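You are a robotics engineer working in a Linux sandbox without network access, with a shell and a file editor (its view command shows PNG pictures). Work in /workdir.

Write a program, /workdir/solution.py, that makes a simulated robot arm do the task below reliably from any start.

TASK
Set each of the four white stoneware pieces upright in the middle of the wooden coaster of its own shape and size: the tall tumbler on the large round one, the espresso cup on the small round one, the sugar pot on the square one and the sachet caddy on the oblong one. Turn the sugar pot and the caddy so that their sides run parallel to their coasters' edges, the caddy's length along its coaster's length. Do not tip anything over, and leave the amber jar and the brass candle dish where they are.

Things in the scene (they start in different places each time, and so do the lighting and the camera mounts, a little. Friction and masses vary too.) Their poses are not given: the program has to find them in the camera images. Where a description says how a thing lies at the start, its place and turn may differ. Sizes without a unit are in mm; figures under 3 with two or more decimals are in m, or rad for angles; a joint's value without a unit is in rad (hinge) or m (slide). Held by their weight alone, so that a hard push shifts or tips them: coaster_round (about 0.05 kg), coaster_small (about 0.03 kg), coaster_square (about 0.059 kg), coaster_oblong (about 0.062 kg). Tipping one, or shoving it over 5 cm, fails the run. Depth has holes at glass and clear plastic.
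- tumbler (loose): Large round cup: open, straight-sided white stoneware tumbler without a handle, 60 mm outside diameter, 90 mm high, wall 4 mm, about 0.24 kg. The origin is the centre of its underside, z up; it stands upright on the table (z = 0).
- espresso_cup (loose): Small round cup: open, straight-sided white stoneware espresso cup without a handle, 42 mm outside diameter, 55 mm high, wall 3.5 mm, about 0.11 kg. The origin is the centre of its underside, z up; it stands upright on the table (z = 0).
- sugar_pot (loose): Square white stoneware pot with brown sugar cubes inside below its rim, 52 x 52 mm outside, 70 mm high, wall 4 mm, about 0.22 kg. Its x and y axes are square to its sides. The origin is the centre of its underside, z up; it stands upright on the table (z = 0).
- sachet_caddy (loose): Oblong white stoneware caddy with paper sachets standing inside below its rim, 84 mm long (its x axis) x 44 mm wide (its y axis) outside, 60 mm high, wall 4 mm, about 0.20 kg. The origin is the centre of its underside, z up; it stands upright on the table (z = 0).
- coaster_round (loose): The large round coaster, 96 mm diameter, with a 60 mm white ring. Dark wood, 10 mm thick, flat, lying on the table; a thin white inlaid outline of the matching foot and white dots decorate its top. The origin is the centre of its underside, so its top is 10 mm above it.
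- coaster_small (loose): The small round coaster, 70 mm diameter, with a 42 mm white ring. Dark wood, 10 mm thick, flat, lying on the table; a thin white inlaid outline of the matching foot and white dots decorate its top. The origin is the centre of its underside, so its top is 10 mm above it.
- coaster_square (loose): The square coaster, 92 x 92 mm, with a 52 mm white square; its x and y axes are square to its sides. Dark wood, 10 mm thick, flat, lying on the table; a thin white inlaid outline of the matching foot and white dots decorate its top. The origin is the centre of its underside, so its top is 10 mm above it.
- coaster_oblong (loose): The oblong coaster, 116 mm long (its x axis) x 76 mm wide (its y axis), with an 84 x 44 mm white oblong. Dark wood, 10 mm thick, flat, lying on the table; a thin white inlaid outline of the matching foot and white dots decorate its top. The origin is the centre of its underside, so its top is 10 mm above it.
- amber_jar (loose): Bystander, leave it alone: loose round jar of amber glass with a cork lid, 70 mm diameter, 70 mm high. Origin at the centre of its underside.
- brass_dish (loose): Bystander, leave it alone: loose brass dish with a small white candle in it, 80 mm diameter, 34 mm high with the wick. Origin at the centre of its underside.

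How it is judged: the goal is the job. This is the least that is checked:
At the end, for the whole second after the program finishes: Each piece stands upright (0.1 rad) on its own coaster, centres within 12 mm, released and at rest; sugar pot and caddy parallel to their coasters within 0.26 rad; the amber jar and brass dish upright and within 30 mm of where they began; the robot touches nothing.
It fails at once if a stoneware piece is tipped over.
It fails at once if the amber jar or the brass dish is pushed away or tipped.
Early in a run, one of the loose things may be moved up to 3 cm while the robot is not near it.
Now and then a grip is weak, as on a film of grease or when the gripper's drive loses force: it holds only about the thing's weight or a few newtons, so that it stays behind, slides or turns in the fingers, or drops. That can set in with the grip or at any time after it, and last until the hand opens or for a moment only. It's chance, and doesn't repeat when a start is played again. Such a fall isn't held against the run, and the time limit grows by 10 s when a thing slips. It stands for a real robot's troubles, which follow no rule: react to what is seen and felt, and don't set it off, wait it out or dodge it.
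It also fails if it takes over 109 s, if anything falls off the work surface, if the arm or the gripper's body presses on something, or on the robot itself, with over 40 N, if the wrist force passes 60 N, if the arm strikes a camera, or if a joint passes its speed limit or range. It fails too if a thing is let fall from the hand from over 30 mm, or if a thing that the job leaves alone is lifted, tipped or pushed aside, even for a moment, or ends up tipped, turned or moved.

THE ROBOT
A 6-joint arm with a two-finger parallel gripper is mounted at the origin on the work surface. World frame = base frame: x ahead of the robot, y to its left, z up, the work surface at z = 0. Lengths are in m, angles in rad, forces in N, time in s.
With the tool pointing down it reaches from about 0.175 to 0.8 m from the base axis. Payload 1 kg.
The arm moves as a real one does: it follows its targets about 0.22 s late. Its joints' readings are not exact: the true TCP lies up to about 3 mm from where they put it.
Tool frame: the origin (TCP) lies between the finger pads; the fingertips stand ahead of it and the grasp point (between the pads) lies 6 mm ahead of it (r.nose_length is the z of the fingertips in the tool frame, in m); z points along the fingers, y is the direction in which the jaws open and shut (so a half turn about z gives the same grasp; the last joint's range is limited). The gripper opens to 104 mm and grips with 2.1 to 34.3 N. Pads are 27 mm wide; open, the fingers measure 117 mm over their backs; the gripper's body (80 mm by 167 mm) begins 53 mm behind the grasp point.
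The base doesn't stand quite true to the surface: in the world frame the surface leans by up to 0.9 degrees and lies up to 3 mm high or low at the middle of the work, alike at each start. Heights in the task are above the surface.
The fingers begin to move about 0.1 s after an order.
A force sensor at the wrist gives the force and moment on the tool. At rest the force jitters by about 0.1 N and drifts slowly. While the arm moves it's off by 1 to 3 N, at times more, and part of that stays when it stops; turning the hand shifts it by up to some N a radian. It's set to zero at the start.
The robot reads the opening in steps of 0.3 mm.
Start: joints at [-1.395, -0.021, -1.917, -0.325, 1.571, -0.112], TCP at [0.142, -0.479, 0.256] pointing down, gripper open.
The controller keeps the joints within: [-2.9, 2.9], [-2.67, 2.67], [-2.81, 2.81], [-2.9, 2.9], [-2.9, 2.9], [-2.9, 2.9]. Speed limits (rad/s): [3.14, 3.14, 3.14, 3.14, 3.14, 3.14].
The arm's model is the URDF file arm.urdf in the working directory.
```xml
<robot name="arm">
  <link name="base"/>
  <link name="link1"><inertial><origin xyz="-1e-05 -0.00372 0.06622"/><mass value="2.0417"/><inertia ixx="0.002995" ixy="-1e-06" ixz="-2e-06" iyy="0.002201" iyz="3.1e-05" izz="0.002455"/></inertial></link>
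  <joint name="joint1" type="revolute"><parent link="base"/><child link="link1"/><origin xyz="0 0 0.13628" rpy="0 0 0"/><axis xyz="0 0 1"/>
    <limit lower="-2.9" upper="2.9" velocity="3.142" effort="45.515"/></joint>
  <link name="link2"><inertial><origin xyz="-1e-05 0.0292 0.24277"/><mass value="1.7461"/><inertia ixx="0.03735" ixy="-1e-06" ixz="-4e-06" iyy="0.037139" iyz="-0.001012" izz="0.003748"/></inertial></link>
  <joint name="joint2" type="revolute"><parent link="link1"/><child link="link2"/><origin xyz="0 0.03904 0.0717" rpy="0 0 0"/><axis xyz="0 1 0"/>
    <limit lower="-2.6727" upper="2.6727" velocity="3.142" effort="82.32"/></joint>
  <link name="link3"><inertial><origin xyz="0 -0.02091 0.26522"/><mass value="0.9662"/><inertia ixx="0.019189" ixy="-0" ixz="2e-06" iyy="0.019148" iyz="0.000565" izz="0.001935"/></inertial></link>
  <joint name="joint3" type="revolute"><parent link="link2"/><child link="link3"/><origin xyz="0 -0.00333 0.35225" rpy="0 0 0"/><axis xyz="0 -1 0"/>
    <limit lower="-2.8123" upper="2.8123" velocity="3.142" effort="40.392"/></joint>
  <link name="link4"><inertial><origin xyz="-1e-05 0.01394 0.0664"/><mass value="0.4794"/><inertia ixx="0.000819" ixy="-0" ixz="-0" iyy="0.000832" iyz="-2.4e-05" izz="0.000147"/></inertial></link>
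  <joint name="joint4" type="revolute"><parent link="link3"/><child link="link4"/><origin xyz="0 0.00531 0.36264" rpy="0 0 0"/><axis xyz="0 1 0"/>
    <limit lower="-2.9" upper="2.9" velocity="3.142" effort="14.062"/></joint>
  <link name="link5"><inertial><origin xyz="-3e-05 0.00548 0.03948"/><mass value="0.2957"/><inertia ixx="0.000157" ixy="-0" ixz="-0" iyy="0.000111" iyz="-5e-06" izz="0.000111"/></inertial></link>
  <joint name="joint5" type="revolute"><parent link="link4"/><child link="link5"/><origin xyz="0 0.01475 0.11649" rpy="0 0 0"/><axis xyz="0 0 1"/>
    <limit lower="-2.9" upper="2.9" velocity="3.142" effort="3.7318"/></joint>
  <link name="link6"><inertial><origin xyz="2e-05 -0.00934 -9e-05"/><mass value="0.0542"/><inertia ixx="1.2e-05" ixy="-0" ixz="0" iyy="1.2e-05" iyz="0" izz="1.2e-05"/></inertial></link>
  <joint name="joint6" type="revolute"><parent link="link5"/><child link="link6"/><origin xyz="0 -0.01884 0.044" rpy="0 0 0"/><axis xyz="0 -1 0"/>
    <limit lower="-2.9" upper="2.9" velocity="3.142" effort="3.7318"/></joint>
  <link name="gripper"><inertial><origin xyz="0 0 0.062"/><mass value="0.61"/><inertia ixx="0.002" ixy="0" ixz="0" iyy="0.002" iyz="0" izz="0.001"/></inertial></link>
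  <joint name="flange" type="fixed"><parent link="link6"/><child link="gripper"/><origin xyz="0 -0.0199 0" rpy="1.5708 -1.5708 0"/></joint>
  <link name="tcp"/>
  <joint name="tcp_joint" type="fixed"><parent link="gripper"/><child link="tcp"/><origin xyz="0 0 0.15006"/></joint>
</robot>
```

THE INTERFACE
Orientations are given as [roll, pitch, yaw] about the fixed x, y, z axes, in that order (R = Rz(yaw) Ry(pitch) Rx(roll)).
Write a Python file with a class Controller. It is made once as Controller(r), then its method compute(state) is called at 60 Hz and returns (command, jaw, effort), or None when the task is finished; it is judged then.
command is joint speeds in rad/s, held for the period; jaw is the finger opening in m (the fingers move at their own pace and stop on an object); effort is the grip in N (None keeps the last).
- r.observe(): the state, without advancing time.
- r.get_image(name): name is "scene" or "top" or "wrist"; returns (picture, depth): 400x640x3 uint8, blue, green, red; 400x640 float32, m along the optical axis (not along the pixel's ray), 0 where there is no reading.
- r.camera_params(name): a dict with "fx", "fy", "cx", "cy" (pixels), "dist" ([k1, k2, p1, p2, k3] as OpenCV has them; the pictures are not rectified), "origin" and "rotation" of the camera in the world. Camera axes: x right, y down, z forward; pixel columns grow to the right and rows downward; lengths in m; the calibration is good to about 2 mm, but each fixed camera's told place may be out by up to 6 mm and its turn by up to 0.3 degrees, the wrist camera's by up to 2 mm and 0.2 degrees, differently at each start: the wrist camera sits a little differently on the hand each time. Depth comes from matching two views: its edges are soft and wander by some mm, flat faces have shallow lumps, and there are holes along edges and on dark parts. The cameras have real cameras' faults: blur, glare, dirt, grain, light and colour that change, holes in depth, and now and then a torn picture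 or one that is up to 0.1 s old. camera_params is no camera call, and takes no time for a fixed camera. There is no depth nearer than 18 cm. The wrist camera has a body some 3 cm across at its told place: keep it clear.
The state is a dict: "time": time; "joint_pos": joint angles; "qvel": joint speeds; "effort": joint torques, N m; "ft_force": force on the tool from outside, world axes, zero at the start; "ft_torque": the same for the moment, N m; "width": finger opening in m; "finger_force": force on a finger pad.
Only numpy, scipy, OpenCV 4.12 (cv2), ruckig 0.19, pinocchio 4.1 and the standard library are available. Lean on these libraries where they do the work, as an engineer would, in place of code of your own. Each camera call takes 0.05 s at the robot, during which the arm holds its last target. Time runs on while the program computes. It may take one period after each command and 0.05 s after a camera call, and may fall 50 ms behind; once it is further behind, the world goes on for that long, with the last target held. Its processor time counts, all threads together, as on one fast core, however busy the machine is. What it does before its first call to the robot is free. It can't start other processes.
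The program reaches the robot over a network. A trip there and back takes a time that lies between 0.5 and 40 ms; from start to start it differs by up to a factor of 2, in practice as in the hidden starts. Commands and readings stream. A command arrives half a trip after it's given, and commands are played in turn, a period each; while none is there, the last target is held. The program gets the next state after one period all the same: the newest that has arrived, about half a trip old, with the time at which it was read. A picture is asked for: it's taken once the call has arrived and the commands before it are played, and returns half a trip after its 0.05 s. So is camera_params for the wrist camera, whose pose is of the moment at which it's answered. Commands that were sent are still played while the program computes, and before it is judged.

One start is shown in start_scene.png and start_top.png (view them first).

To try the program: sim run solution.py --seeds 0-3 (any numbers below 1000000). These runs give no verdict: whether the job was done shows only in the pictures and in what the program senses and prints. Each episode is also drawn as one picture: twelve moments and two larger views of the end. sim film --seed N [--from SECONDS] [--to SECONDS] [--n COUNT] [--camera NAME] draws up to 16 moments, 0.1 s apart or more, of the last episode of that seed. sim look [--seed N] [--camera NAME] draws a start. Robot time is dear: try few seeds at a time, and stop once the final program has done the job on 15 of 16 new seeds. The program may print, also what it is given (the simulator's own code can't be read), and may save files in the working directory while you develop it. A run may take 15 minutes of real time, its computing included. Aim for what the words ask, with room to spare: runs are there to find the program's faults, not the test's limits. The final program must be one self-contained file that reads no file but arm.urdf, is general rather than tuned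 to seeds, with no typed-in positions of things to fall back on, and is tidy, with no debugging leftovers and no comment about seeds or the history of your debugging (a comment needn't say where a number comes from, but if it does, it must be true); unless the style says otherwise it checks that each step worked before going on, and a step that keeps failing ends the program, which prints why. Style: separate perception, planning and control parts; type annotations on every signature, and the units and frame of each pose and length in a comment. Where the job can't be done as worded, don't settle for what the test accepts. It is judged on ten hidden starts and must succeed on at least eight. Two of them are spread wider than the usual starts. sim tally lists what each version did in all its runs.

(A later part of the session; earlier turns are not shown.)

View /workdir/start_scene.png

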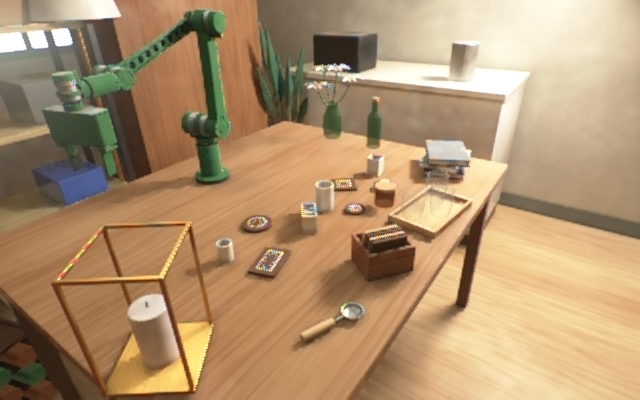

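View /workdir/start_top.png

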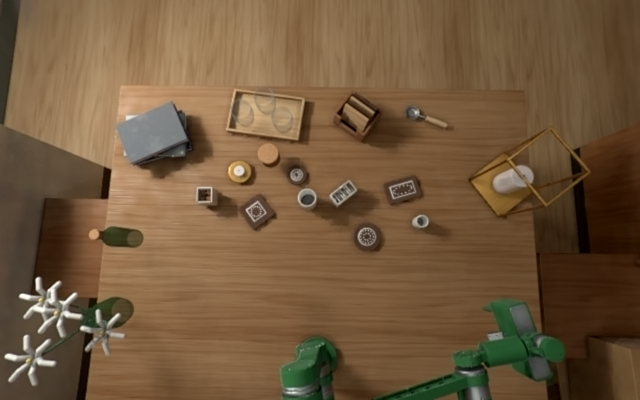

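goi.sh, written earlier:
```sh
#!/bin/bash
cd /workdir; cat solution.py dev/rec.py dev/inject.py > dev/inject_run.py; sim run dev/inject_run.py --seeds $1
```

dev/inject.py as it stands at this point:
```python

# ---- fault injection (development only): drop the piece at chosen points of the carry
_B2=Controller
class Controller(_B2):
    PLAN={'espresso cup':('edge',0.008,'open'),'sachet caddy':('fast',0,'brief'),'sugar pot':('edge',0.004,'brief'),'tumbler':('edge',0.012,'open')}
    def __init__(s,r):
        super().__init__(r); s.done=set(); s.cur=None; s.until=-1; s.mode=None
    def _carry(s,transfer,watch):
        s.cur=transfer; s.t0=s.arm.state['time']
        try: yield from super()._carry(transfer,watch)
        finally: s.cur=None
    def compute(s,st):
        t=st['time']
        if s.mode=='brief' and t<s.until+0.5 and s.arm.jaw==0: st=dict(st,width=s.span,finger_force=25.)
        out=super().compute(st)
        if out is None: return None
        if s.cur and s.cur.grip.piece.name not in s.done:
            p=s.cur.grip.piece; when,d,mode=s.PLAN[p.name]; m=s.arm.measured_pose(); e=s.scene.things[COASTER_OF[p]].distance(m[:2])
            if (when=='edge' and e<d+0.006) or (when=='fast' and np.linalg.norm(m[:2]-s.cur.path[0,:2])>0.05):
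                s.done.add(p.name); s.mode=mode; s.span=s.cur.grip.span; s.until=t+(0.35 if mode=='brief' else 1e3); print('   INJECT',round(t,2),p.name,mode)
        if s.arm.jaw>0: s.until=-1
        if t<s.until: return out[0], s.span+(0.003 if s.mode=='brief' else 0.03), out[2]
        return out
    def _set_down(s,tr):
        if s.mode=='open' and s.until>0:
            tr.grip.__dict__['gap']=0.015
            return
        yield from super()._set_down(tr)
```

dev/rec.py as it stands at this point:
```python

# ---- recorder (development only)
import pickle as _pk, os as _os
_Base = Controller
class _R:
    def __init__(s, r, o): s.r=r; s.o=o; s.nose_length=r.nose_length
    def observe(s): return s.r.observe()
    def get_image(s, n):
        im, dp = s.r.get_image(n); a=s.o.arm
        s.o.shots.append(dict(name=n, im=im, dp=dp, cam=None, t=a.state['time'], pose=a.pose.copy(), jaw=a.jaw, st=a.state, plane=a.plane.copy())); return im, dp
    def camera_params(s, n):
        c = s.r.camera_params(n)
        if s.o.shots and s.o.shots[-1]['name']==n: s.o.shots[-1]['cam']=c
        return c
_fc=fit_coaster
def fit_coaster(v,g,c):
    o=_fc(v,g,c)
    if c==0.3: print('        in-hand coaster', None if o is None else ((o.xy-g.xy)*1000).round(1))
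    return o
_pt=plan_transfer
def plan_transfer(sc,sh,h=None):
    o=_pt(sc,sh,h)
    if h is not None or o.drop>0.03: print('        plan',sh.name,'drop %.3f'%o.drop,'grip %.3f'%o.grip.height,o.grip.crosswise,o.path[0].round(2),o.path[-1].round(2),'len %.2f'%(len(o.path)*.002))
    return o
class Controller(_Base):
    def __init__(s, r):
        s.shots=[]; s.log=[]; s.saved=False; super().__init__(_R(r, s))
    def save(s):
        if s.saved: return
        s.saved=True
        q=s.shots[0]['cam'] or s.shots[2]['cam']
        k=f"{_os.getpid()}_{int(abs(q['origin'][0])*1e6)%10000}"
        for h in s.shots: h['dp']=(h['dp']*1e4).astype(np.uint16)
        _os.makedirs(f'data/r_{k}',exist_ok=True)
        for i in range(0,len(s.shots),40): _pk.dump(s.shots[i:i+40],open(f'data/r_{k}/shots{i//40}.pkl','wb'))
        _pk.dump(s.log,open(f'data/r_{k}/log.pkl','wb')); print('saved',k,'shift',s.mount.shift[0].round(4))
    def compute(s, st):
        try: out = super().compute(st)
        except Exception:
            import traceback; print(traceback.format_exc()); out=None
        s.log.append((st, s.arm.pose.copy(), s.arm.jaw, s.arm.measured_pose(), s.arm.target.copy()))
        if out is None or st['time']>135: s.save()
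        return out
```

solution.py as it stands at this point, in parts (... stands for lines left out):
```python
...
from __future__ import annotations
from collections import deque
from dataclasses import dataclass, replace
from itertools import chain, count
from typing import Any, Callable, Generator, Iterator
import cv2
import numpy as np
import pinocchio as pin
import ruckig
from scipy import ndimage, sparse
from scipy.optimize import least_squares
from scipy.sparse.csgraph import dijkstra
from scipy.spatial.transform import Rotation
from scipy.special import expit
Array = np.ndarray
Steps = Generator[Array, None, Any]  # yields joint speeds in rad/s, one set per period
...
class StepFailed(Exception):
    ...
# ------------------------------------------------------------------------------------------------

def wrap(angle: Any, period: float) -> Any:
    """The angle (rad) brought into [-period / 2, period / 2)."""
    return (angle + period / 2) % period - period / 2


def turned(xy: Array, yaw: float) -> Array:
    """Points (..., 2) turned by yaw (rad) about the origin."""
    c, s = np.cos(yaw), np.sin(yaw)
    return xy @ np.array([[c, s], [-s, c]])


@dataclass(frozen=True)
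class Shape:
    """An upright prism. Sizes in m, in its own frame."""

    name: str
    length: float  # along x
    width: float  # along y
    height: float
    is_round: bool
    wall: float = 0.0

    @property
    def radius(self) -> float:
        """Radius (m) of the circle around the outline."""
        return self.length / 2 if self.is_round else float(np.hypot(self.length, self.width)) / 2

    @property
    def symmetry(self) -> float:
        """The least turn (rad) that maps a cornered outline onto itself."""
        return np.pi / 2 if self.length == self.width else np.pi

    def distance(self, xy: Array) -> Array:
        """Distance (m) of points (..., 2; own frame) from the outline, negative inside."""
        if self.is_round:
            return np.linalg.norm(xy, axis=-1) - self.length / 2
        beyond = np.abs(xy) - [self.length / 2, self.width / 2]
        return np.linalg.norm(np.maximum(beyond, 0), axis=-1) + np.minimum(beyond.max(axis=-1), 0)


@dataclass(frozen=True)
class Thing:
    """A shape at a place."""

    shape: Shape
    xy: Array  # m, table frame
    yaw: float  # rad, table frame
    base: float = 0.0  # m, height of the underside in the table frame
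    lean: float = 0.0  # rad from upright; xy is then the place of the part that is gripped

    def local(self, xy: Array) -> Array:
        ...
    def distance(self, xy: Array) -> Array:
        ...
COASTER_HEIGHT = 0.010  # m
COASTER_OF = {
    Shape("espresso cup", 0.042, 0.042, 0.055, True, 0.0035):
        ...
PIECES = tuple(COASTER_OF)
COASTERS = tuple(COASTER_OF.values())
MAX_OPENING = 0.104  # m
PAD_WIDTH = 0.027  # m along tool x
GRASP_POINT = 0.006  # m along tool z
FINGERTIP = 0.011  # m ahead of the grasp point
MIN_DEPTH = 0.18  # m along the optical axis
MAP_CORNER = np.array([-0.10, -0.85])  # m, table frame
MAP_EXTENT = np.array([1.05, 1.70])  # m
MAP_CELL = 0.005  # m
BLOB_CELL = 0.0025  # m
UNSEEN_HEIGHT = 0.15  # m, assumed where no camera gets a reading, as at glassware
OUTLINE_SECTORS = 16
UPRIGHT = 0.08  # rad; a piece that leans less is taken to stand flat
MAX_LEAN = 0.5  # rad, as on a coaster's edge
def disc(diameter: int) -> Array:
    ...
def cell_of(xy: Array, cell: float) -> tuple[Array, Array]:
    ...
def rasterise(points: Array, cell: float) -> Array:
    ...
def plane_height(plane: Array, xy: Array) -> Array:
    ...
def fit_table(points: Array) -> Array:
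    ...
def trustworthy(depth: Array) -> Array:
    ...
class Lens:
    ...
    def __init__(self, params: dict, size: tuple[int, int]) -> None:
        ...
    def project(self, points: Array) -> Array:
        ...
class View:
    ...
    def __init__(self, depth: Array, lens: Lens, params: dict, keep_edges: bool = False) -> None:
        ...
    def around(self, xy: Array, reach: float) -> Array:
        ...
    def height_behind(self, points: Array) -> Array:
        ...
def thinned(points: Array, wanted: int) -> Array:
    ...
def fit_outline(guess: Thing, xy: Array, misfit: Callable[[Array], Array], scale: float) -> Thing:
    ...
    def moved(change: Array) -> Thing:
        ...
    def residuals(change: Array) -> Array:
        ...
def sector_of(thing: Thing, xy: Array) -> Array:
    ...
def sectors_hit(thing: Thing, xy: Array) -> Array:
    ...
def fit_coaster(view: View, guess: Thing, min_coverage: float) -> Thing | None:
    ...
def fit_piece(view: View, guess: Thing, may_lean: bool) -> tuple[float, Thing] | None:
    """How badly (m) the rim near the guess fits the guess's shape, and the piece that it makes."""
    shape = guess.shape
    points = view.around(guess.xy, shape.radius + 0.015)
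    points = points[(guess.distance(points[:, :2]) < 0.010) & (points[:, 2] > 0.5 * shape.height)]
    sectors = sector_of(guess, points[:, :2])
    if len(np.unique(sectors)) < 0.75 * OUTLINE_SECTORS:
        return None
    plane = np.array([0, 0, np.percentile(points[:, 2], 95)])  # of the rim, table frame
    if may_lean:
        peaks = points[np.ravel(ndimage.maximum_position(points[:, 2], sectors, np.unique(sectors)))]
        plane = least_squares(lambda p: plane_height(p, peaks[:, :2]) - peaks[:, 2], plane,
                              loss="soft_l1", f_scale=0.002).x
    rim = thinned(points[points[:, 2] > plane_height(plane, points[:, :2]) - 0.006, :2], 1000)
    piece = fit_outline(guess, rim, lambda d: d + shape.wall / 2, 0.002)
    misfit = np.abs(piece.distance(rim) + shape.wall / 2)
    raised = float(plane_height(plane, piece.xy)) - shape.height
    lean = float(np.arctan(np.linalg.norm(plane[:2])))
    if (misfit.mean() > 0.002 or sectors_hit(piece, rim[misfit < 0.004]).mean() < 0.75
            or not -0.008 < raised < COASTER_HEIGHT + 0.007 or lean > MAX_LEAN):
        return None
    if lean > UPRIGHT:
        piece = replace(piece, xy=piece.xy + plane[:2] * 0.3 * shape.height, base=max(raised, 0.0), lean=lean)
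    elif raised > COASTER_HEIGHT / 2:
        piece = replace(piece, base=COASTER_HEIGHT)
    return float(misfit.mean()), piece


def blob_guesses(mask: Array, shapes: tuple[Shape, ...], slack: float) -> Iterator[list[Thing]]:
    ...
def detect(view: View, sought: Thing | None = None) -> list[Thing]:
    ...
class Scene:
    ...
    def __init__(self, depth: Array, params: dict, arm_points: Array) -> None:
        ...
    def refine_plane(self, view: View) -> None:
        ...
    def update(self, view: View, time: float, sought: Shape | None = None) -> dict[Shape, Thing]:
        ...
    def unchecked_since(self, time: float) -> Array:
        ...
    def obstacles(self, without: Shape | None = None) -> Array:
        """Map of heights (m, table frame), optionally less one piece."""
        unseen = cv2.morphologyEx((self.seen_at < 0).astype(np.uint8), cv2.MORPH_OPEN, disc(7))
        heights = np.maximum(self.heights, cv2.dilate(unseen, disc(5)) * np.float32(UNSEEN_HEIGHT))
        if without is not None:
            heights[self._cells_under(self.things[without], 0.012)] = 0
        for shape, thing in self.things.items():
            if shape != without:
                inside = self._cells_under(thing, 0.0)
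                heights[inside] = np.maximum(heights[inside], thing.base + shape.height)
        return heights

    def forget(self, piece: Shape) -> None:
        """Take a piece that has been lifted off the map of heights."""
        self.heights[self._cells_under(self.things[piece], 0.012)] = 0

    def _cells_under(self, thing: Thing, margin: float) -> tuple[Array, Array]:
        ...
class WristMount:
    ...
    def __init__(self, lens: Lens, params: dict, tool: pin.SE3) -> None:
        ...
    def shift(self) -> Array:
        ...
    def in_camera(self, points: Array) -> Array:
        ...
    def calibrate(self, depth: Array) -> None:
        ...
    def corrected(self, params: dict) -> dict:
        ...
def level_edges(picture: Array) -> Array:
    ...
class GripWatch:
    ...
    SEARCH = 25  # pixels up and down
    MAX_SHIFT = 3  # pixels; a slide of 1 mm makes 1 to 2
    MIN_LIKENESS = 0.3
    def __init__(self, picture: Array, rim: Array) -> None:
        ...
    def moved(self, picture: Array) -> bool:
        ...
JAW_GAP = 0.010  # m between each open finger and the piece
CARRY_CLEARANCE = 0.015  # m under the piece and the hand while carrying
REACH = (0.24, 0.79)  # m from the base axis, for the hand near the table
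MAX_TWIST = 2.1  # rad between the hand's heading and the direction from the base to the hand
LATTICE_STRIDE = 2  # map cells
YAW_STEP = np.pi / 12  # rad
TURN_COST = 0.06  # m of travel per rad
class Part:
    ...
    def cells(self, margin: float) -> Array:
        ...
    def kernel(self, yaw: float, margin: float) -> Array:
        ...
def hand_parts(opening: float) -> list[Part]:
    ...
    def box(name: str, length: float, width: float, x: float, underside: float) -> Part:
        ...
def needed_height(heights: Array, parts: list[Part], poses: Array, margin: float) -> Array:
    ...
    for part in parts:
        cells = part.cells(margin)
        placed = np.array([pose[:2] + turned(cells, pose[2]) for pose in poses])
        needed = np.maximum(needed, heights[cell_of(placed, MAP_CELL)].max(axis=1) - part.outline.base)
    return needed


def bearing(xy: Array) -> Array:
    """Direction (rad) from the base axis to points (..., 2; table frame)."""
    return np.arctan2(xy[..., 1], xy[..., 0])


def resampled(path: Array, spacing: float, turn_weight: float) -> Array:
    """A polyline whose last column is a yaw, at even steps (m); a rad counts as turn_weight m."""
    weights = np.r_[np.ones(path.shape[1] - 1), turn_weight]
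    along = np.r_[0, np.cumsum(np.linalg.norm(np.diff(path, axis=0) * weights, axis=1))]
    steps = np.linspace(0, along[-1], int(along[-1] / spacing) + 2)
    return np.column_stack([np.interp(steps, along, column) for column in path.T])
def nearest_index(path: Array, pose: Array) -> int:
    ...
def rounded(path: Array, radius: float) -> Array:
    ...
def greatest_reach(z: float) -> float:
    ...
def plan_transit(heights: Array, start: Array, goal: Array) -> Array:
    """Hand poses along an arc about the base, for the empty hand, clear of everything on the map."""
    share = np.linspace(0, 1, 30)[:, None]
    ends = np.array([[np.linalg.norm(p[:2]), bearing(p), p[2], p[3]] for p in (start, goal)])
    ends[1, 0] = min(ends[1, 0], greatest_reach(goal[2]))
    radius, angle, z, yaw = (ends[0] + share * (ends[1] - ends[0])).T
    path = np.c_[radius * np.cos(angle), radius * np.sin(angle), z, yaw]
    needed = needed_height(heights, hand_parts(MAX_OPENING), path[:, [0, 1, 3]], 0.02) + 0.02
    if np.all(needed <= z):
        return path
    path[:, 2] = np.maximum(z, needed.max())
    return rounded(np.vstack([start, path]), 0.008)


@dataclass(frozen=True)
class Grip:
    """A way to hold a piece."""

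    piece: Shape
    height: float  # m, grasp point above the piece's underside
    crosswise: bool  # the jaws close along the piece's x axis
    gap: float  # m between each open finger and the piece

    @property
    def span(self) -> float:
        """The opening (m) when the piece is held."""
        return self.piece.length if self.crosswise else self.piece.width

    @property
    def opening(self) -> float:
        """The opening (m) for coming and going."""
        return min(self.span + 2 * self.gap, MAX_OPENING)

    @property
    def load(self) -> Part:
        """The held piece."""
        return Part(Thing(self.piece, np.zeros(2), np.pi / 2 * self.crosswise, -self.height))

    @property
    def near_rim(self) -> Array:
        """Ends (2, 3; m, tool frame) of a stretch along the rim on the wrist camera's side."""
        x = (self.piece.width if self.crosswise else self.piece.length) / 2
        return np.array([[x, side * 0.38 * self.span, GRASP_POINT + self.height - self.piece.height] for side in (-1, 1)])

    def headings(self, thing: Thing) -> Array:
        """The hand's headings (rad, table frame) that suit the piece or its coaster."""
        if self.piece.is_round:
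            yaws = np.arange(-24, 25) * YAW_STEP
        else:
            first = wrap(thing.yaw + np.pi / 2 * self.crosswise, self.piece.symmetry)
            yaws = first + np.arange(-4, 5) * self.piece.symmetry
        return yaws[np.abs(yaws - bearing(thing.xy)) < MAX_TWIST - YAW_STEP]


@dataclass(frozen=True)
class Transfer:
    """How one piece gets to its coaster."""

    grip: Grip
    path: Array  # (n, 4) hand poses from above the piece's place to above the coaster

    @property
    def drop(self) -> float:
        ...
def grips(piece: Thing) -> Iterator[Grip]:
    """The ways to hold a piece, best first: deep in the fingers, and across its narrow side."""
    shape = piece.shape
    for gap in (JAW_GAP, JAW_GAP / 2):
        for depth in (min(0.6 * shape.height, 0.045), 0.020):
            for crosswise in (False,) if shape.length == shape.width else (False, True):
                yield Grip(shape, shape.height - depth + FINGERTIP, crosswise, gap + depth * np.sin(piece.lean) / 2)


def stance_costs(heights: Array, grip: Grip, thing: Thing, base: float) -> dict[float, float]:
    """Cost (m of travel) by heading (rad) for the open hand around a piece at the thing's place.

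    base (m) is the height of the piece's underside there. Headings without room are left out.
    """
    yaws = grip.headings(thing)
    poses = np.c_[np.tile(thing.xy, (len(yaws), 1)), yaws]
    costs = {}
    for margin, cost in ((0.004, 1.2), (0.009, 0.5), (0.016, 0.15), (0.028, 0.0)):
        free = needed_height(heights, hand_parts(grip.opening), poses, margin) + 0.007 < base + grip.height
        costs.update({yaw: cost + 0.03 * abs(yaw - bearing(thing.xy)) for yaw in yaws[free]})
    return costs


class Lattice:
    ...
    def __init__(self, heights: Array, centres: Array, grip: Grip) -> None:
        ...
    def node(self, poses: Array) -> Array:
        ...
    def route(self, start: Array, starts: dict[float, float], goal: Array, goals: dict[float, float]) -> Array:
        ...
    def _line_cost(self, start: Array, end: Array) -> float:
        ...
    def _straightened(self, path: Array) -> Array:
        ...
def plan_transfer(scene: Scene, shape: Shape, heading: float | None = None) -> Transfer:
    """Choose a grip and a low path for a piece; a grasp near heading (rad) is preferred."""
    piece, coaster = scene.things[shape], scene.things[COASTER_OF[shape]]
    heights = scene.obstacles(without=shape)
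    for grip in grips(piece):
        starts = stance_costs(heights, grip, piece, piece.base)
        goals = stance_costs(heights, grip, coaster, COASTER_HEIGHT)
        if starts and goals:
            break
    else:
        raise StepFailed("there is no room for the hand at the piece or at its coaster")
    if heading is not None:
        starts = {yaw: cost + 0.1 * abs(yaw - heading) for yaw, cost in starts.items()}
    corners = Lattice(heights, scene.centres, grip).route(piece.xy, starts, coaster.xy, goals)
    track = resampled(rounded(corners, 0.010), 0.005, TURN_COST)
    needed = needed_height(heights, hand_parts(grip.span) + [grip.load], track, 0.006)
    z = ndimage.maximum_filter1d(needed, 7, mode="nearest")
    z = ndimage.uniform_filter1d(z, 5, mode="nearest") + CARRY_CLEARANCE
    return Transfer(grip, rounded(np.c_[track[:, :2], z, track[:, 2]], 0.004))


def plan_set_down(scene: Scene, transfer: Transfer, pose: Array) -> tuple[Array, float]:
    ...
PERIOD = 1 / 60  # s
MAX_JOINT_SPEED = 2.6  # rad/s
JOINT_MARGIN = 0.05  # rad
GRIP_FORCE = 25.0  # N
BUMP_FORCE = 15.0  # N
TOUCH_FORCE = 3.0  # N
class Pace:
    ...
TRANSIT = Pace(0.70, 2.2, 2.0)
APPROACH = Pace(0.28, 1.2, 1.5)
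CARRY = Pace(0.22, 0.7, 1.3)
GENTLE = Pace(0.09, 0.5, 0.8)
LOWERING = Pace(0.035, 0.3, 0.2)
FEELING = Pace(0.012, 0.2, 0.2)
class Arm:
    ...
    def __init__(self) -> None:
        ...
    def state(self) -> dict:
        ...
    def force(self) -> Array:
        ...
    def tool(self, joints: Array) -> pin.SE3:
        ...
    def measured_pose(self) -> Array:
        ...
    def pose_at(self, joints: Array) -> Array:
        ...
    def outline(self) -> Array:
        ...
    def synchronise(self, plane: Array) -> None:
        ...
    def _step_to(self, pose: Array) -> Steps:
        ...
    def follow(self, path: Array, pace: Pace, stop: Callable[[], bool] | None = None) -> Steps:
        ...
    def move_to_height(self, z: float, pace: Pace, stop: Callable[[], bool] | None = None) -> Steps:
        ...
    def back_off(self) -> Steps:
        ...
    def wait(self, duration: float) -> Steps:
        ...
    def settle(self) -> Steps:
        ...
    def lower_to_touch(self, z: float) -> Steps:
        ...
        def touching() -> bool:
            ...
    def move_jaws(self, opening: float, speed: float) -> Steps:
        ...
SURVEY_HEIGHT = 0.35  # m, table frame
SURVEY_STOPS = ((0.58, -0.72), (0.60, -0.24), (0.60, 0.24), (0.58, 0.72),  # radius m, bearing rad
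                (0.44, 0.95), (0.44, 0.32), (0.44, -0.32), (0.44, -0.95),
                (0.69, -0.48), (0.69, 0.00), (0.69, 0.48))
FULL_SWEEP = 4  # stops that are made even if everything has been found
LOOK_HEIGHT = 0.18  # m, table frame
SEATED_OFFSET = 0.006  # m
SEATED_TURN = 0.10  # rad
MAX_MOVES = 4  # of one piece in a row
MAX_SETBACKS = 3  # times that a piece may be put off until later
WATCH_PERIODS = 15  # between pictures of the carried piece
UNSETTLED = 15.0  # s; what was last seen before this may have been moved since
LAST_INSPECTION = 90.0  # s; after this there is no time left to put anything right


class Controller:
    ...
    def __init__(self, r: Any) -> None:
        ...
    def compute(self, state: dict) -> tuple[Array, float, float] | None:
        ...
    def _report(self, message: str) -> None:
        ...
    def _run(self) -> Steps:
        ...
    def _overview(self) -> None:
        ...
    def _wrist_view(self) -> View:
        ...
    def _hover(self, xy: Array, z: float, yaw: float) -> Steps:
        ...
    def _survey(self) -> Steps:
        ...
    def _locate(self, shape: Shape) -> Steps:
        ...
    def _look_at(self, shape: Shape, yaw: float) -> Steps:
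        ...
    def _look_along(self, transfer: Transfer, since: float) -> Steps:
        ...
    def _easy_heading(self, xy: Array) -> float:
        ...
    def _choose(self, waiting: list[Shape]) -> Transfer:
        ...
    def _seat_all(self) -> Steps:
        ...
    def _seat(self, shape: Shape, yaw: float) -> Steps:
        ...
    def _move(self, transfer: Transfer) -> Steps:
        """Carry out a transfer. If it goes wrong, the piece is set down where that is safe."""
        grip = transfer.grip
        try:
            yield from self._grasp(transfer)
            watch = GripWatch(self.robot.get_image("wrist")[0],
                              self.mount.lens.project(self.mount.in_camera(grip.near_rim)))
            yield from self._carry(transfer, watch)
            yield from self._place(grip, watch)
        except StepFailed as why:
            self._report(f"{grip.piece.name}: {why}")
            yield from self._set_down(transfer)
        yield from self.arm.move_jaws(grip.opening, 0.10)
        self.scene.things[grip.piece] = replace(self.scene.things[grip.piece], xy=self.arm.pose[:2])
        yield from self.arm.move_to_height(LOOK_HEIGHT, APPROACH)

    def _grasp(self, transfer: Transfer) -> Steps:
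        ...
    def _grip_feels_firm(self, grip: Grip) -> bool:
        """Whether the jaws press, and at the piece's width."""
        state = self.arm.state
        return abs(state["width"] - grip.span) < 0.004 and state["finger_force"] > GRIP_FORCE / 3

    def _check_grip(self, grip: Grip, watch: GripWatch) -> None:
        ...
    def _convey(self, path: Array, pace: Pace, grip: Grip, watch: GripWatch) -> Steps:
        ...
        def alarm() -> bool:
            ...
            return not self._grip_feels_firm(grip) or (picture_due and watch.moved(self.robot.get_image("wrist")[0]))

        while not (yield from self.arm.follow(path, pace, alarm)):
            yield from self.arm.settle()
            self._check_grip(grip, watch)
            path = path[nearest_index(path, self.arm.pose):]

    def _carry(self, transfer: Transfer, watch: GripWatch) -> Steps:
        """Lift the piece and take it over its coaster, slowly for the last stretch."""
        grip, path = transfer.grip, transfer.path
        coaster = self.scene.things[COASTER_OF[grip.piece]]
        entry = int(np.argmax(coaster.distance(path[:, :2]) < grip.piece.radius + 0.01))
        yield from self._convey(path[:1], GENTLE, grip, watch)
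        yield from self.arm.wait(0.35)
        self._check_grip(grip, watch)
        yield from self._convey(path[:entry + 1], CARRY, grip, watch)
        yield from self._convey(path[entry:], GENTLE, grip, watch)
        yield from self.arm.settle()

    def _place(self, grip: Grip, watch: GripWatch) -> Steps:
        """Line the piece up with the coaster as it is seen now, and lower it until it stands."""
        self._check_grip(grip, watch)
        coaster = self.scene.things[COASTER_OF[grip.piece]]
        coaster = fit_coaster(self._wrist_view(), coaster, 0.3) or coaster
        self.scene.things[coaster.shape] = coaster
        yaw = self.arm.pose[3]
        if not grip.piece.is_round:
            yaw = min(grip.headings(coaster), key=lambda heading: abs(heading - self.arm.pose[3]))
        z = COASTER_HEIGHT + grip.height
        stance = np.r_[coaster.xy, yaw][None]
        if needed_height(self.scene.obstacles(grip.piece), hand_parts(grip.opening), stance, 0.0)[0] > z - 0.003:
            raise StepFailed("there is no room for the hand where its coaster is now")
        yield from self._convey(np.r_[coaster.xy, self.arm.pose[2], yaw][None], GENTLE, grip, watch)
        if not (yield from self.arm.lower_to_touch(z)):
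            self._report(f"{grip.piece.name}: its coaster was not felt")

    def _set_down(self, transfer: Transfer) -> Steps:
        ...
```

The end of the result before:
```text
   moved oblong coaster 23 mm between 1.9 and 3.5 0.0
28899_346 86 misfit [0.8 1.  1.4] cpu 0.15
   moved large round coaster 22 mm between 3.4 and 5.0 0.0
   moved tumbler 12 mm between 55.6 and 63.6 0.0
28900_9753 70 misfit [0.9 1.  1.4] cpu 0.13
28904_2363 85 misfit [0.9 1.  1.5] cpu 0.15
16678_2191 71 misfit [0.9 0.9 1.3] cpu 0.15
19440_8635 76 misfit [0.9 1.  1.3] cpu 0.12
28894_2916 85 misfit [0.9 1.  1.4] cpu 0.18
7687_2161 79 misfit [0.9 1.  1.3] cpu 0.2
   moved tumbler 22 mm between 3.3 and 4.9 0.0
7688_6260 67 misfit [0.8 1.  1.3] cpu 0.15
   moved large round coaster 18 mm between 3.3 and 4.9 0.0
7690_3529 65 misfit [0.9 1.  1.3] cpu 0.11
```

```bash
cd /workdir; time dev/goi.sh 2-3
```

```text
seed 2: stopped at 129.01 s: out of time (129.01 s, 9.17 s of it while the program computed)
  peaks (forces smoothed over 0.04 s; joint_speed as a share of its limit): {'wrist_N': 10.8, 'joint_speed': 0.62}
  printed:
            plan espresso cup drop 0.027 grip 0.033 False [0.7  0.06 0.05 0.  ] [0.57 0.02 0.06 0.  ] len 0.15
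       INJECT 15.28 espresso cup open
     15.9 s  espresso cup: the grip gave
            plan espresso cup drop 0.036 grip 0.033 False [0.61 0.04 0.06 0.26] [0.57 0.02 0.07 0.  ] len 0.22
            in-hand coaster [-2.  -0.9]
            plan espresso cup drop 0.027 grip 0.033 False [0.55 0.01 0.06 0.  ] [0.57 0.01 0.06 0.  ] len 0.02
            in-hand coaster [-0.1  0.1]
     37.8 s  espresso cup: on its coaster, 1.0 mm and 0.00 rad off
            plan sachet caddy drop 0.027 grip 0.035 False [ 0.51 -0.29  0.05  1.09] [ 0.43 -0.2   0.06 -0.29] len 0.20
       INJECT 46.83 sachet caddy brief
     47.6 s  sachet caddy: it slipped in the fingers
            plan sachet caddy drop 0.027 grip 0.035 False [ 0.45 -0.29  0.05 -0.07] [ 0.43 -0.2   0.06 -0.29] len 0.12
            in-hand coaster [-0.4 -0.4]
     61.2 s  sachet caddy: on its coaster, 1.5 mm and 0.02 rad off
            plan sugar pot drop 0.027 grip 0.039 False [0.53 0.29 0.05 0.45] [0.42 0.13 0.07 0.57] len 0.21
       INJECT 70.49 sugar pot brief
     71.3 s  sugar pot: it slipped in the fingers
            plan sugar pot drop 0.027 grip 0.039 False [0.44 0.15 0.07 0.63] [0.42 0.13 0.07 0.58] len 0.04
            in-hand coaster [0.7 0.2]
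     82.5 s  sugar pot: on its coaster, 1.5 mm and 0.00 rad off
            plan tumbler drop 0.027 grip 0.056 False [0.47 0.02 0.07 0.52] [0.58 0.37 0.08 0.52] len 0.38
       INJECT 92.46 tumbler open
     93.1 s  tumbler: the grip gave
            plan tumbler drop 0.047 grip 0.056 False [0.55 0.31 0.08 0.52] [0.58 0.37 0.1  0.52] len 0.29
     97.0 s  tumbler: the jaws did not close on it firmly
            plan tumbler drop 0.050 grip 0.056 False [0.55 0.31 0.08 0.52] [0.58 0.37 0.11 0.52] len 0.33
    101.4 s  tumbler: the jaws did not close on it firmly
            plan tumbler drop 0.050 grip 0.056 False [0.55 0.31 0.08 0.52] [0.58 0.37 0.11 0.52] len 0.32
    105.8 s  tumbler: the jaws did not close on it firmly
    108.0 s  tumbler: put off until later: the tumbler is not on its coaster after 4 tries
            plan tumbler drop 0.049 grip 0.056 False [0.55 0.31 0.08 0.52] [0.58 0.37 0.1  0.52] len 0.32
            plan tumbler drop 0.049 grip 0.056 False [0.55 0.31 0.08 0.52] [0.58 0.37 0.11 0.52] len 0.32
    113.2 s  tumbler: the jaws did not close on it firmly
            plan tumbler drop 0.048 grip 0.056 False [0.55 0.31 0.08 0.52] [0.58 0.37 0.1  0.52] len 0.32
    117.6 s  tumbler: the jaws did not close on it firmly
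            plan tumbler drop 0.046 grip 0.056 False [0.55 0.31 0.08 0.52] [0.58 0.37 0.1  0.52] len 0.32
    122.0 s  tumbler: the jaws did not close on it firmly
            plan tumbler drop 0.046 grip 0.056 False [0.55 0.31 0.08 0.52] [0.58 0.37 0.1  0.52] len 0.32
    126.4 s  tumbler: the jaws did not close on it firmly
    128.6 s  tumbler: put off until later: the tumbler is not on its coaster after 4 tries
            plan tumbler drop 0.046 grip 0.056 False [0.55 0.31 0.08 0.52] [0.58 0.37 0.1  0.52] len 0.32
seed 3: stopped at 119.01 s: out of time (119.01 s, 8.54 s of it while the program computed)
  peaks (forces smoothed over 0.04 s; joint_speed as a share of its limit): {'wrist_N': 9.53, 'joint_speed': 0.58}
  printed:
            plan espresso cup drop 0.027 grip 0.033 False [0.58 0.16 0.05 0.52] [ 0.55 -0.34  0.06  0.52] len 0.64
       INJECT 20.14 espresso cup open
     20.7 s  espresso cup: the grip gave
            plan espresso cup drop 0.028 grip 0.033 False [ 0.58 -0.3   0.06  0.52] [ 0.55 -0.34  0.06  0.52] len 0.06
            in-hand coaster [-0.9  0.3]
            plan espresso cup drop 0.027 grip 0.033 False [ 0.53 -0.35  0.06  0.52] [ 0.55 -0.34  0.06  0.52] len 0.02
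            in-hand coaster [ 0.2 -0.1]
     39.4 s  espresso cup: on its coaster, 0.8 mm and 0.00 rad off
            plan sachet caddy drop 0.027 grip 0.035 False [ 0.51  0.37  0.05 -0.49] [0.64 0.3  0.06 0.38] len 0.17
       INJECT 48.57 sachet caddy brief
     49.4 s  sachet caddy: it slipped in the fingers
            plan sachet caddy drop 0.027 grip 0.035 False [0.58 0.35 0.06 0.17] [0.64 0.3  0.06 0.39] len 0.08
            in-hand coaster [ 0.3 -0.2]
     61.1 s  sachet caddy: on its coaster, 1.2 mm and 0.00 rad off
            plan sugar pot drop 0.027 grip 0.039 False [ 0.33 -0.34  0.05 -1.45] [ 0.48 -0.23  0.07 -0.62] len 0.20
       INJECT 70.42 sugar pot brief
     71.1 s  sugar pot: it slipped in the fingers
            plan sugar pot drop 0.027 grip 0.039 False [ 0.46 -0.24  0.07 -0.57] [ 0.48 -0.23  0.07 -0.61] len 0.02
            in-hand coaster [-0.6 -0.7]
     81.7 s  sugar pot: on its coaster, 0.6 mm and 0.00 rad off
            plan tumbler drop 0.027 grip 0.056 False [ 0.54 -0.07  0.07  0.52] [0.44 0.1  0.08 0.52] len 0.22
       INJECT 90.36 tumbler open
     91.0 s  tumbler: the grip gave
            plan tumbler drop 0.027 grip 0.056 False [0.5  0.08 0.08 0.79] [0.44 0.1  0.08 0.79] len 0.07
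     95.3 s  tumbler: the jaws did not close on it firmly
            plan tumbler drop 0.027 grip 0.056 False [0.5  0.08 0.08 0.79] [0.43 0.1  0.08 0.79] len 0.07
     99.8 s  tumbler: the jaws did not close on it firmly
            plan tumbler drop 0.043 grip 0.056 False [0.5  0.08 0.08 0.79] [0.43 0.1  0.1  0.79] len 0.11
    104.2 s  tumbler: the jaws did not close on it firmly
    106.4 s  tumbler: put off until later: the tumbler is not on its coaster after 4 tries
            plan tumbler drop 0.044 grip 0.056 False [0.5  0.08 0.08 0.79] [0.43 0.1  0.1  0.79] len 0.11
            plan tumbler drop 0.049 grip 0.056 False [0.5  0.08 0.08 0.79] [0.43 0.1  0.1  0.79] len 0.28
    111.6 s  tumbler: the jaws did not close on it firmly
            plan tumbler drop 0.044 grip 0.056 False [0.5  0.08 0.08 0.79] [0.43 0.1  0.1  0.79] len 0.11
    116.0 s  tumbler: the jaws did not close on it firmly
            plan tumbler drop 0.028 grip 0.056 False [0.5  0.09 0.08 0.79] [0.43 0.1  0.08 0.79] len 0.07
seed 2 drawn, picture: /workdir/pics/film_13_2.png
seed 3 drawn, picture: /workdir/pics/film_13_3.png
2 run

real	5m44.620s
user	0m0.079s
sys	0m0.029s
```

```bash
cd /workdir; sim film --seed 2 --from 92.4 --to 103 --n 16 --camera wrist
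```

```bash
cd /workdir; sim film --seed 2 --from 15 --to 30 --n 16 --camera wrist; ls -t pics | head -3
```

```text
picture: /workdir/pics/part_0_2.png
```

```text
picture: /workdir/pics/part_1_2.png
part_1_2.png
part_0_2.png
film_13_3.png
```

View /workdir/pics/part_0_2.png

View /workdir/pics/part_1_2.png

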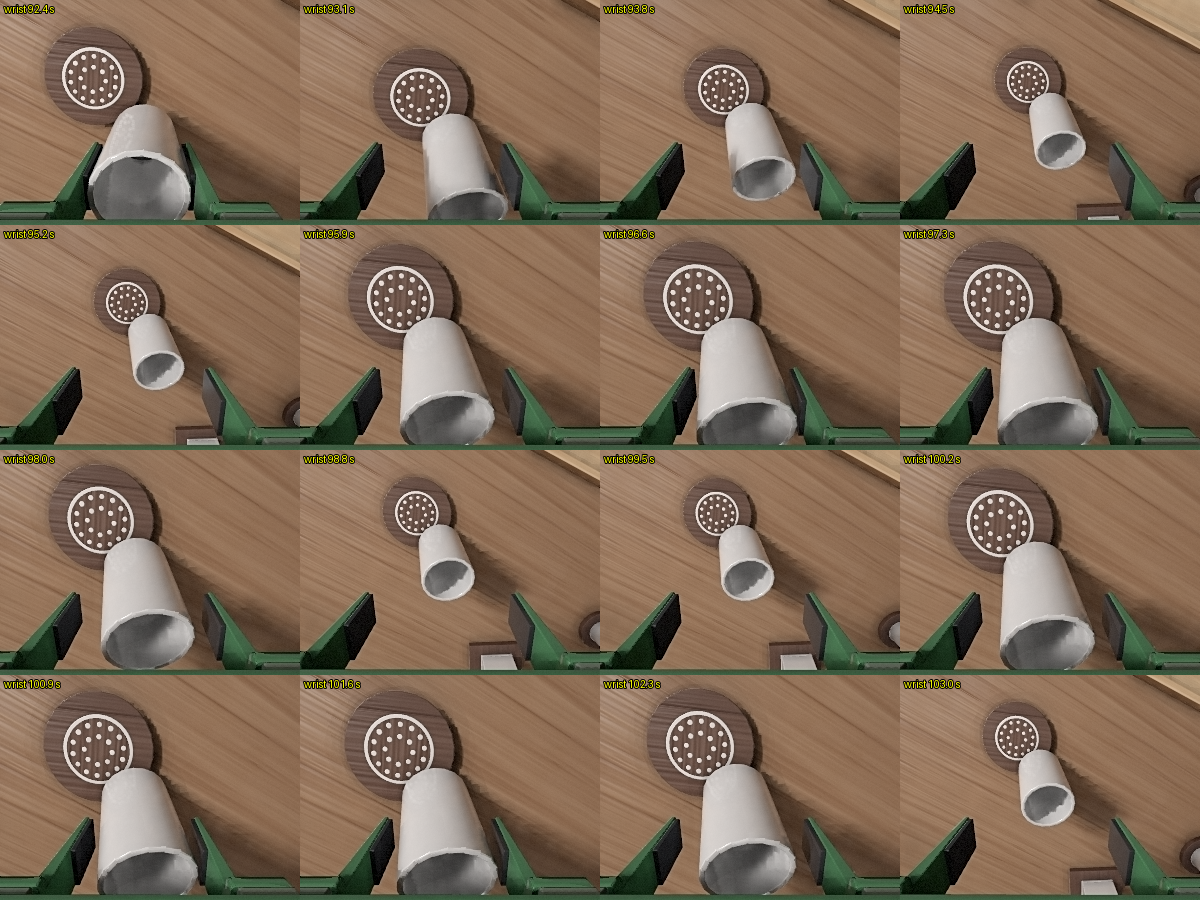

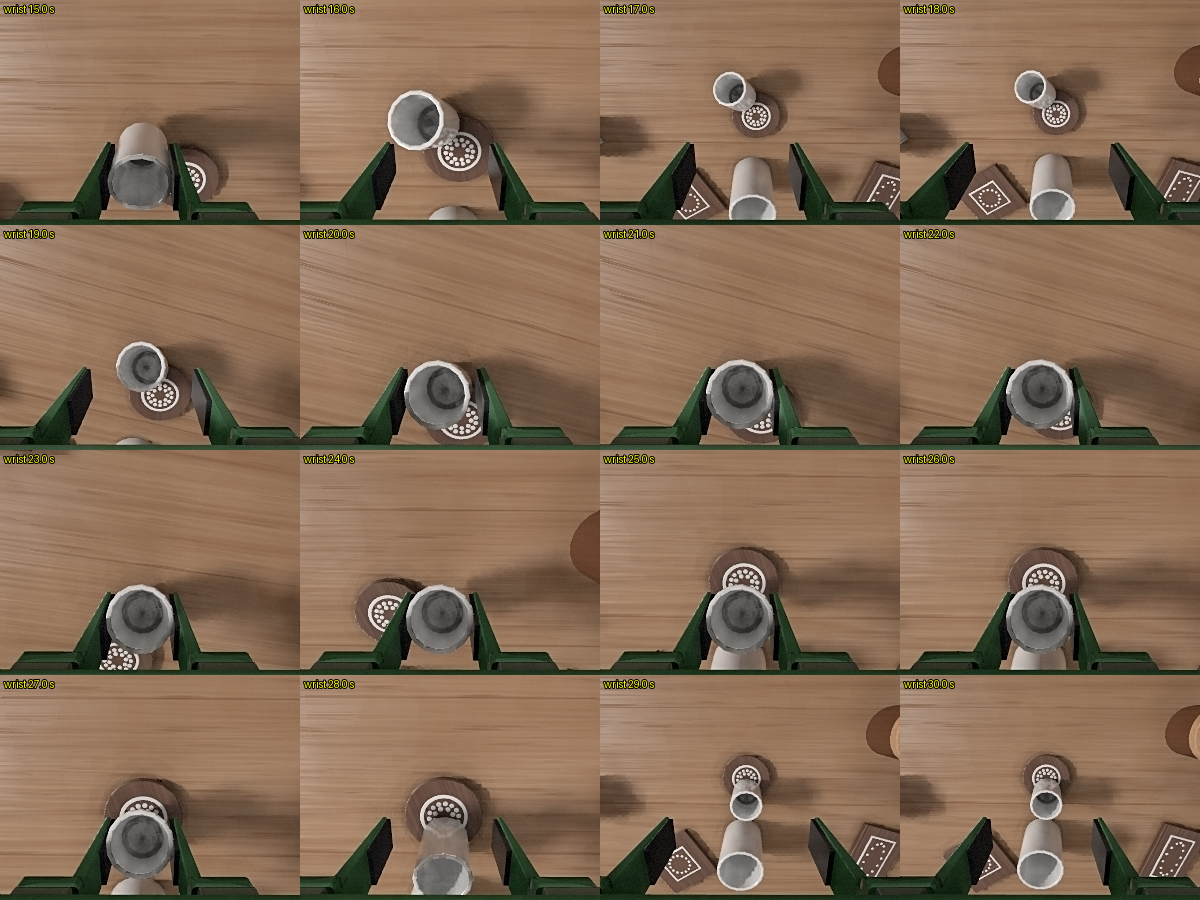

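```bash
cd /workdir; export OMP_NUM_THREADS=1; python3 - <<'EOF'
s=open('solution.py').read()
def rep(a,b):
    global s
    assert s.count(a)>=1,a
    s=s.replace(a,b)
rep('''    lean: float = 0.0  # rad from upright; xy is then the place of the part that is gripped
''','''    lean: float = 0.0  # rad from upright; xy is then the place of the part that is gripped
    lean_to: float = 0.0  # rad, table frame: the direction in which the top leans
''')
rep('''        piece = replace(piece, xy=piece.xy + plane[:2] * 0.3 * shape.height, base=max(raised, 0.0), lean=lean)
''','''        piece = replace(piece, xy=piece.xy + plane[:2] * 0.3 * shape.height, base=max(raised, 0.0),
                        lean=lean, lean_to=float(bearing(-plane[:2])))
''')
b='''def bearing(xy: Array) -> Array:
    """Direction (rad) from the base axis to points (..., 2; table frame)."""
    return np.arctan2(xy[..., 1], xy[..., 0])


'''
rep(b,"")
rep("def turned(",b.replace("Direction (rad) from the base axis to points (..., 2; table frame).","Direction (rad) from the origin, the base axis in the table frame, to points (..., 2).")+"def turned(")
rep('''            heights[self._cells_under(self.things[without], 0.012)] = 0
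''','''            self._erase(heights, self.things[without])
''')
rep('''        self.heights[self._cells_under(self.things[piece], 0.012)] = 0
''','''        self._erase(self.heights, self.things[piece])

    def _erase(self, heights: Array, piece: Thing) -> None:
        """Clear a piece, with its blurred edges, from a map of heights."""
        heights[self._cells_under(piece, 0.012 + 0.5 * piece.shape.height * np.sin(piece.lean))] = 0
''')
rep('''    gap: float  # m between each open finger and the piece
''','''    gap: float  # m between each open finger and the piece
    slant: float  # m by which the piece may be wider between the jaws because it leans
''')
rep("self.span + 2 * self.gap","self.span + self.slant + 2 * self.gap")
rep("gap + depth * np.sin(piece.lean) / 2)","gap, depth * np.sin(piece.lean))")
rep('''        costs.update({yaw: cost + 0.03 * abs(yaw - bearing(thing.xy)) for yaw in yaws[free]})
''','''        costs.update({yaw: cost + 0.03 * abs(yaw - bearing(thing.xy)) + 8 * thing.lean * abs(np.sin(yaw - thing.lean_to))
                      for yaw in yaws[free]})
''')
rep('''    base (m) is the height of the piece's underside there. Headings without room are left out.
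''','''    base (m) is the height of the piece's underside there. Headings without room are left out, and
    the jaws should close across the direction in which a piece leans.
''')
rep('''    path: Array  # (n, 4) hand poses from above the piece's place to above the coaster
''','''    path: Array  # (n, 4) hand poses from above the piece's place to above the coaster
    recoil: float  # m along tool x that a piece held leaning will move when it is let go
''')
rep('''    return Transfer(grip, rounded(np.c_[track[:, :2], z, track[:, 2]], 0.004))''','''    recoil = -grip.height * np.sin(piece.lean) * np.cos(corners[0, 2] - piece.lean_to)
    return Transfer(grip, rounded(np.c_[track[:, :2], z + piece.lean * shape.radius / 2, track[:, 2]], 0.004), recoil)''')
rep('''abs(state["width"] - grip.span) < 0.004 and''','''-0.004 < state["width"] - grip.span < 0.004 + grip.slant and''')
rep("yield from self._place(grip, watch)","yield from self._place(transfer, watch)")
rep('''    def _place(self, grip: Grip, watch: GripWatch) -> Steps:
        """Line the piece up with the coaster as it is seen now, and lower it until it stands."""
''','''    def _place(self, transfer: Transfer, watch: GripWatch) -> Steps:
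        """Line the piece up with the coaster as it is seen now, and lower it until it stands."""
        grip = transfer.grip
''')
rep('''        z = COASTER_HEIGHT + grip.height
        stance = np.r_[coaster.xy, yaw][None]
''','''        xy, z = coaster.xy - turned(np.array([transfer.recoil, 0]), yaw), COASTER_HEIGHT + grip.height
        stance = np.r_[xy, yaw][None]
''')
rep("np.r_[coaster.xy, self.arm.pose[2], yaw][None]","np.r_[xy, self.arm.pose[2], yaw][None]")
rep("MAX_SETBACKS = 3  # times that a piece may be put off until later","MAX_SETBACKS = 2  # times in all that a piece may be put off until later")
open('solution.py','w').write(s)
s=open('dev/inject.py').read()
s=s.replace("PLAN={'espresso cup':('edge',0.008,'open'),'sachet caddy':('fast',0,'brief'),'sugar pot':('edge',0.004,'brief'),'tumbler':('edge',0.012,'open')}",
"PLAN={'espresso cup':('edge',0.008,'open'),'sachet caddy':('edge',0.014,'open'),'sugar pot':('edge',0.014,'open'),'tumbler':('edge',0.012,'open')}")
s=s.replace("    def _carry(s","    def _choose(s,w): return super()._choose(w[::-1])\n    def _carry(s")
s=s.replace("        if out is None: return None\n","        if out is None: return None\n        if t>107: s.save(); return None\n")
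open('dev/inject.py','w').write(s)
s=open('dev/rec.py').read()
s=s.replace("'len %.2f'%(len(o.path)*.002))","'len %.2f'%(len(o.path)*.002),'lean %.2f'%sc.things[sh].lean)")
open('dev/rec.py','w').write(s)
EOF
time dev/goi.sh 2-3
```

```text
seed 2: ran (108.91 s, 8.64 s of it while the program computed)
  peaks (forces smoothed over 0.04 s; joint_speed as a share of its limit): {'wrist_N': 8.13, 'joint_speed': 0.61}
  printed:
            plan tumbler drop 0.027 grip 0.056 False [0.47 0.02 0.07 0.52] [0.58 0.37 0.08 0.52] len 0.43 lean 0.00
       INJECT 16.52 tumbler open
     17.1 s  tumbler: the grip gave
            plan tumbler drop 0.031 grip 0.056 False [ 0.62  0.31  0.09 -0.26] [0.58 0.37 0.09 0.52] len 0.09 lean 0.27
            in-hand coaster [-0.2 -0.4]
     28.3 s  tumbler: on its coaster, 5.4 mm and 0.00 rad off
            plan sugar pot drop 0.027 grip 0.039 False [0.53 0.29 0.06 0.45] [0.42 0.13 0.07 0.57] len 0.21 lean 0.00
     34.2 s  sugar pot: the jaws did not close on it firmly
            plan sugar pot drop 0.027 grip 0.039 False [0.53 0.29 0.05 0.44] [0.42 0.13 0.07 0.57] len 0.21 lean 0.00
       INJECT 41.53 sugar pot open
     42.2 s  sugar pot: the grip gave
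            plan sugar pot drop 0.032 grip 0.039 False [0.46 0.17 0.07 0.4 ] [0.42 0.13 0.07 0.59] len 0.07 lean 0.27
            in-hand coaster [-0.3 -0.2]
     53.3 s  sugar pot: on its coaster, 1.8 mm and 0.00 rad off
            plan sachet caddy drop 0.027 grip 0.035 False [ 0.51 -0.29  0.05  1.09] [ 0.43 -0.2   0.06 -0.28] len 0.20 lean 0.00
       INJECT 63.65 sachet caddy open
     64.3 s  sachet caddy: the grip gave
            plan sachet caddy drop 0.035 grip 0.035 False [ 0.43 -0.26  0.07 -0.28] [ 0.43 -0.19  0.07 -0.29] len 0.06 lean 0.34
            in-hand coaster [-0.4 -0.8]
            plan sachet caddy drop 0.026 grip 0.035 False [ 0.43 -0.19  0.06 -0.29] [ 0.43 -0.2   0.06 -0.29] len 0.01 lean 0.00
            in-hand coaster [0.  0.3]
     82.9 s  sachet caddy: on its coaster, 1.0 mm and 0.00 rad off
            plan espresso cup drop 0.027 grip 0.033 False [0.7  0.06 0.05 0.  ] [0.57 0.02 0.06 0.  ] len 0.14 lean 0.00
       INJECT 90.91 espresso cup open
     91.6 s  espresso cup: the grip gave
     99.0 s  espresso cup: put off until later: the espresso cup is not to be seen standing upright
    107.1 s  espresso cup: put off until later: the espresso cup is not to be seen standing upright
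    saved 22459_2161 shift 0.001
seed 3: ran (106.97 s, 6.72 s of it while the program computed)
  peaks (forces smoothed over 0.04 s; joint_speed as a share of its limit): {'wrist_N': 5.9, 'joint_speed': 0.58}
  printed:
            plan tumbler drop 0.027 grip 0.056 False [ 0.54 -0.07  0.07  0.52] [0.44 0.1  0.08 0.52] len 0.24 lean 0.00
       INJECT 15.36 tumbler open
     16.0 s  tumbler: the grip gave
            plan tumbler drop 0.032 grip 0.056 False [0.5  0.09 0.09 0.  ] [0.44 0.1  0.09 0.  ] len 0.07 lean 0.29
            in-hand coaster [-0.8  0.6]
     27.2 s  tumbler: on its coaster, 4.2 mm and 0.00 rad off
            plan sugar pot drop 0.027 grip 0.039 False [ 0.33 -0.34  0.05 -1.45] [ 0.48 -0.23  0.07 -0.62] len 0.20 lean 0.00
     34.2 s  sugar pot: it slipped in the fingers
            plan sugar pot drop 0.027 grip 0.039 False [ 0.33 -0.34  0.05 -1.45] [ 0.48 -0.23  0.07 -0.62] len 0.20 lean 0.00
       INJECT 42.1 sugar pot open
     42.8 s  sugar pot: the grip gave
            plan sugar pot drop 0.031 grip 0.039 False [ 0.42 -0.28  0.07  0.76] [ 0.48 -0.23  0.07  0.96] len 0.08 lean 0.25
            in-hand coaster [-1.1 -0.9]
     54.7 s  sugar pot: on its coaster, 1.1 mm and 0.01 rad off
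            plan sachet caddy drop 0.027 grip 0.035 False [ 0.51  0.37  0.05 -0.48] [0.64 0.3  0.06 0.38] len 0.17 lean 0.00
       INJECT 64.47 sachet caddy open
     65.0 s  sachet caddy: the grip gave
            plan sachet caddy drop 0.035 grip 0.035 False [0.6  0.35 0.07 0.37] [0.63 0.3  0.07 0.39] len 0.06 lean 0.34
            in-hand coaster [ 0.4 -0.4]
            plan sachet caddy drop 0.026 grip 0.035 False [0.64 0.29 0.06 0.39] [0.63 0.3  0.06 0.39] len 0.01 lean 0.00
            in-hand coaster [ 0.5 -1.7]
     83.7 s  sachet caddy: on its coaster, 1.2 mm and 0.00 rad off
            plan espresso cup drop 0.027 grip 0.033 False [0.58 0.16 0.05 0.  ] [ 0.55 -0.34  0.06  0.  ] len 0.52 lean 0.00
       INJECT 94.9 espresso cup open
     95.5 s  espresso cup: the grip gave
            plan espresso cup drop 0.027 grip 0.033 False [ 0.56 -0.31  0.06  0.  ] [ 0.55 -0.34  0.06  0.  ] len 0.04 lean 0.00
            in-hand coaster [0.4 0.1]
    105.3 s  espresso cup: on its coaster, 0.8 mm and 0.00 rad off
    105.3 s  done: all four pieces were seen on their coasters
    saved 22460_6260 shift 0.0014
seed 2 drawn, picture: /workdir/pics/film_15_2.png
seed 3 drawn, picture: /workdir/pics/film_15_3.png
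2 run

real	4m42.753s
user	0m0.055s
sys	0m0.012s
```

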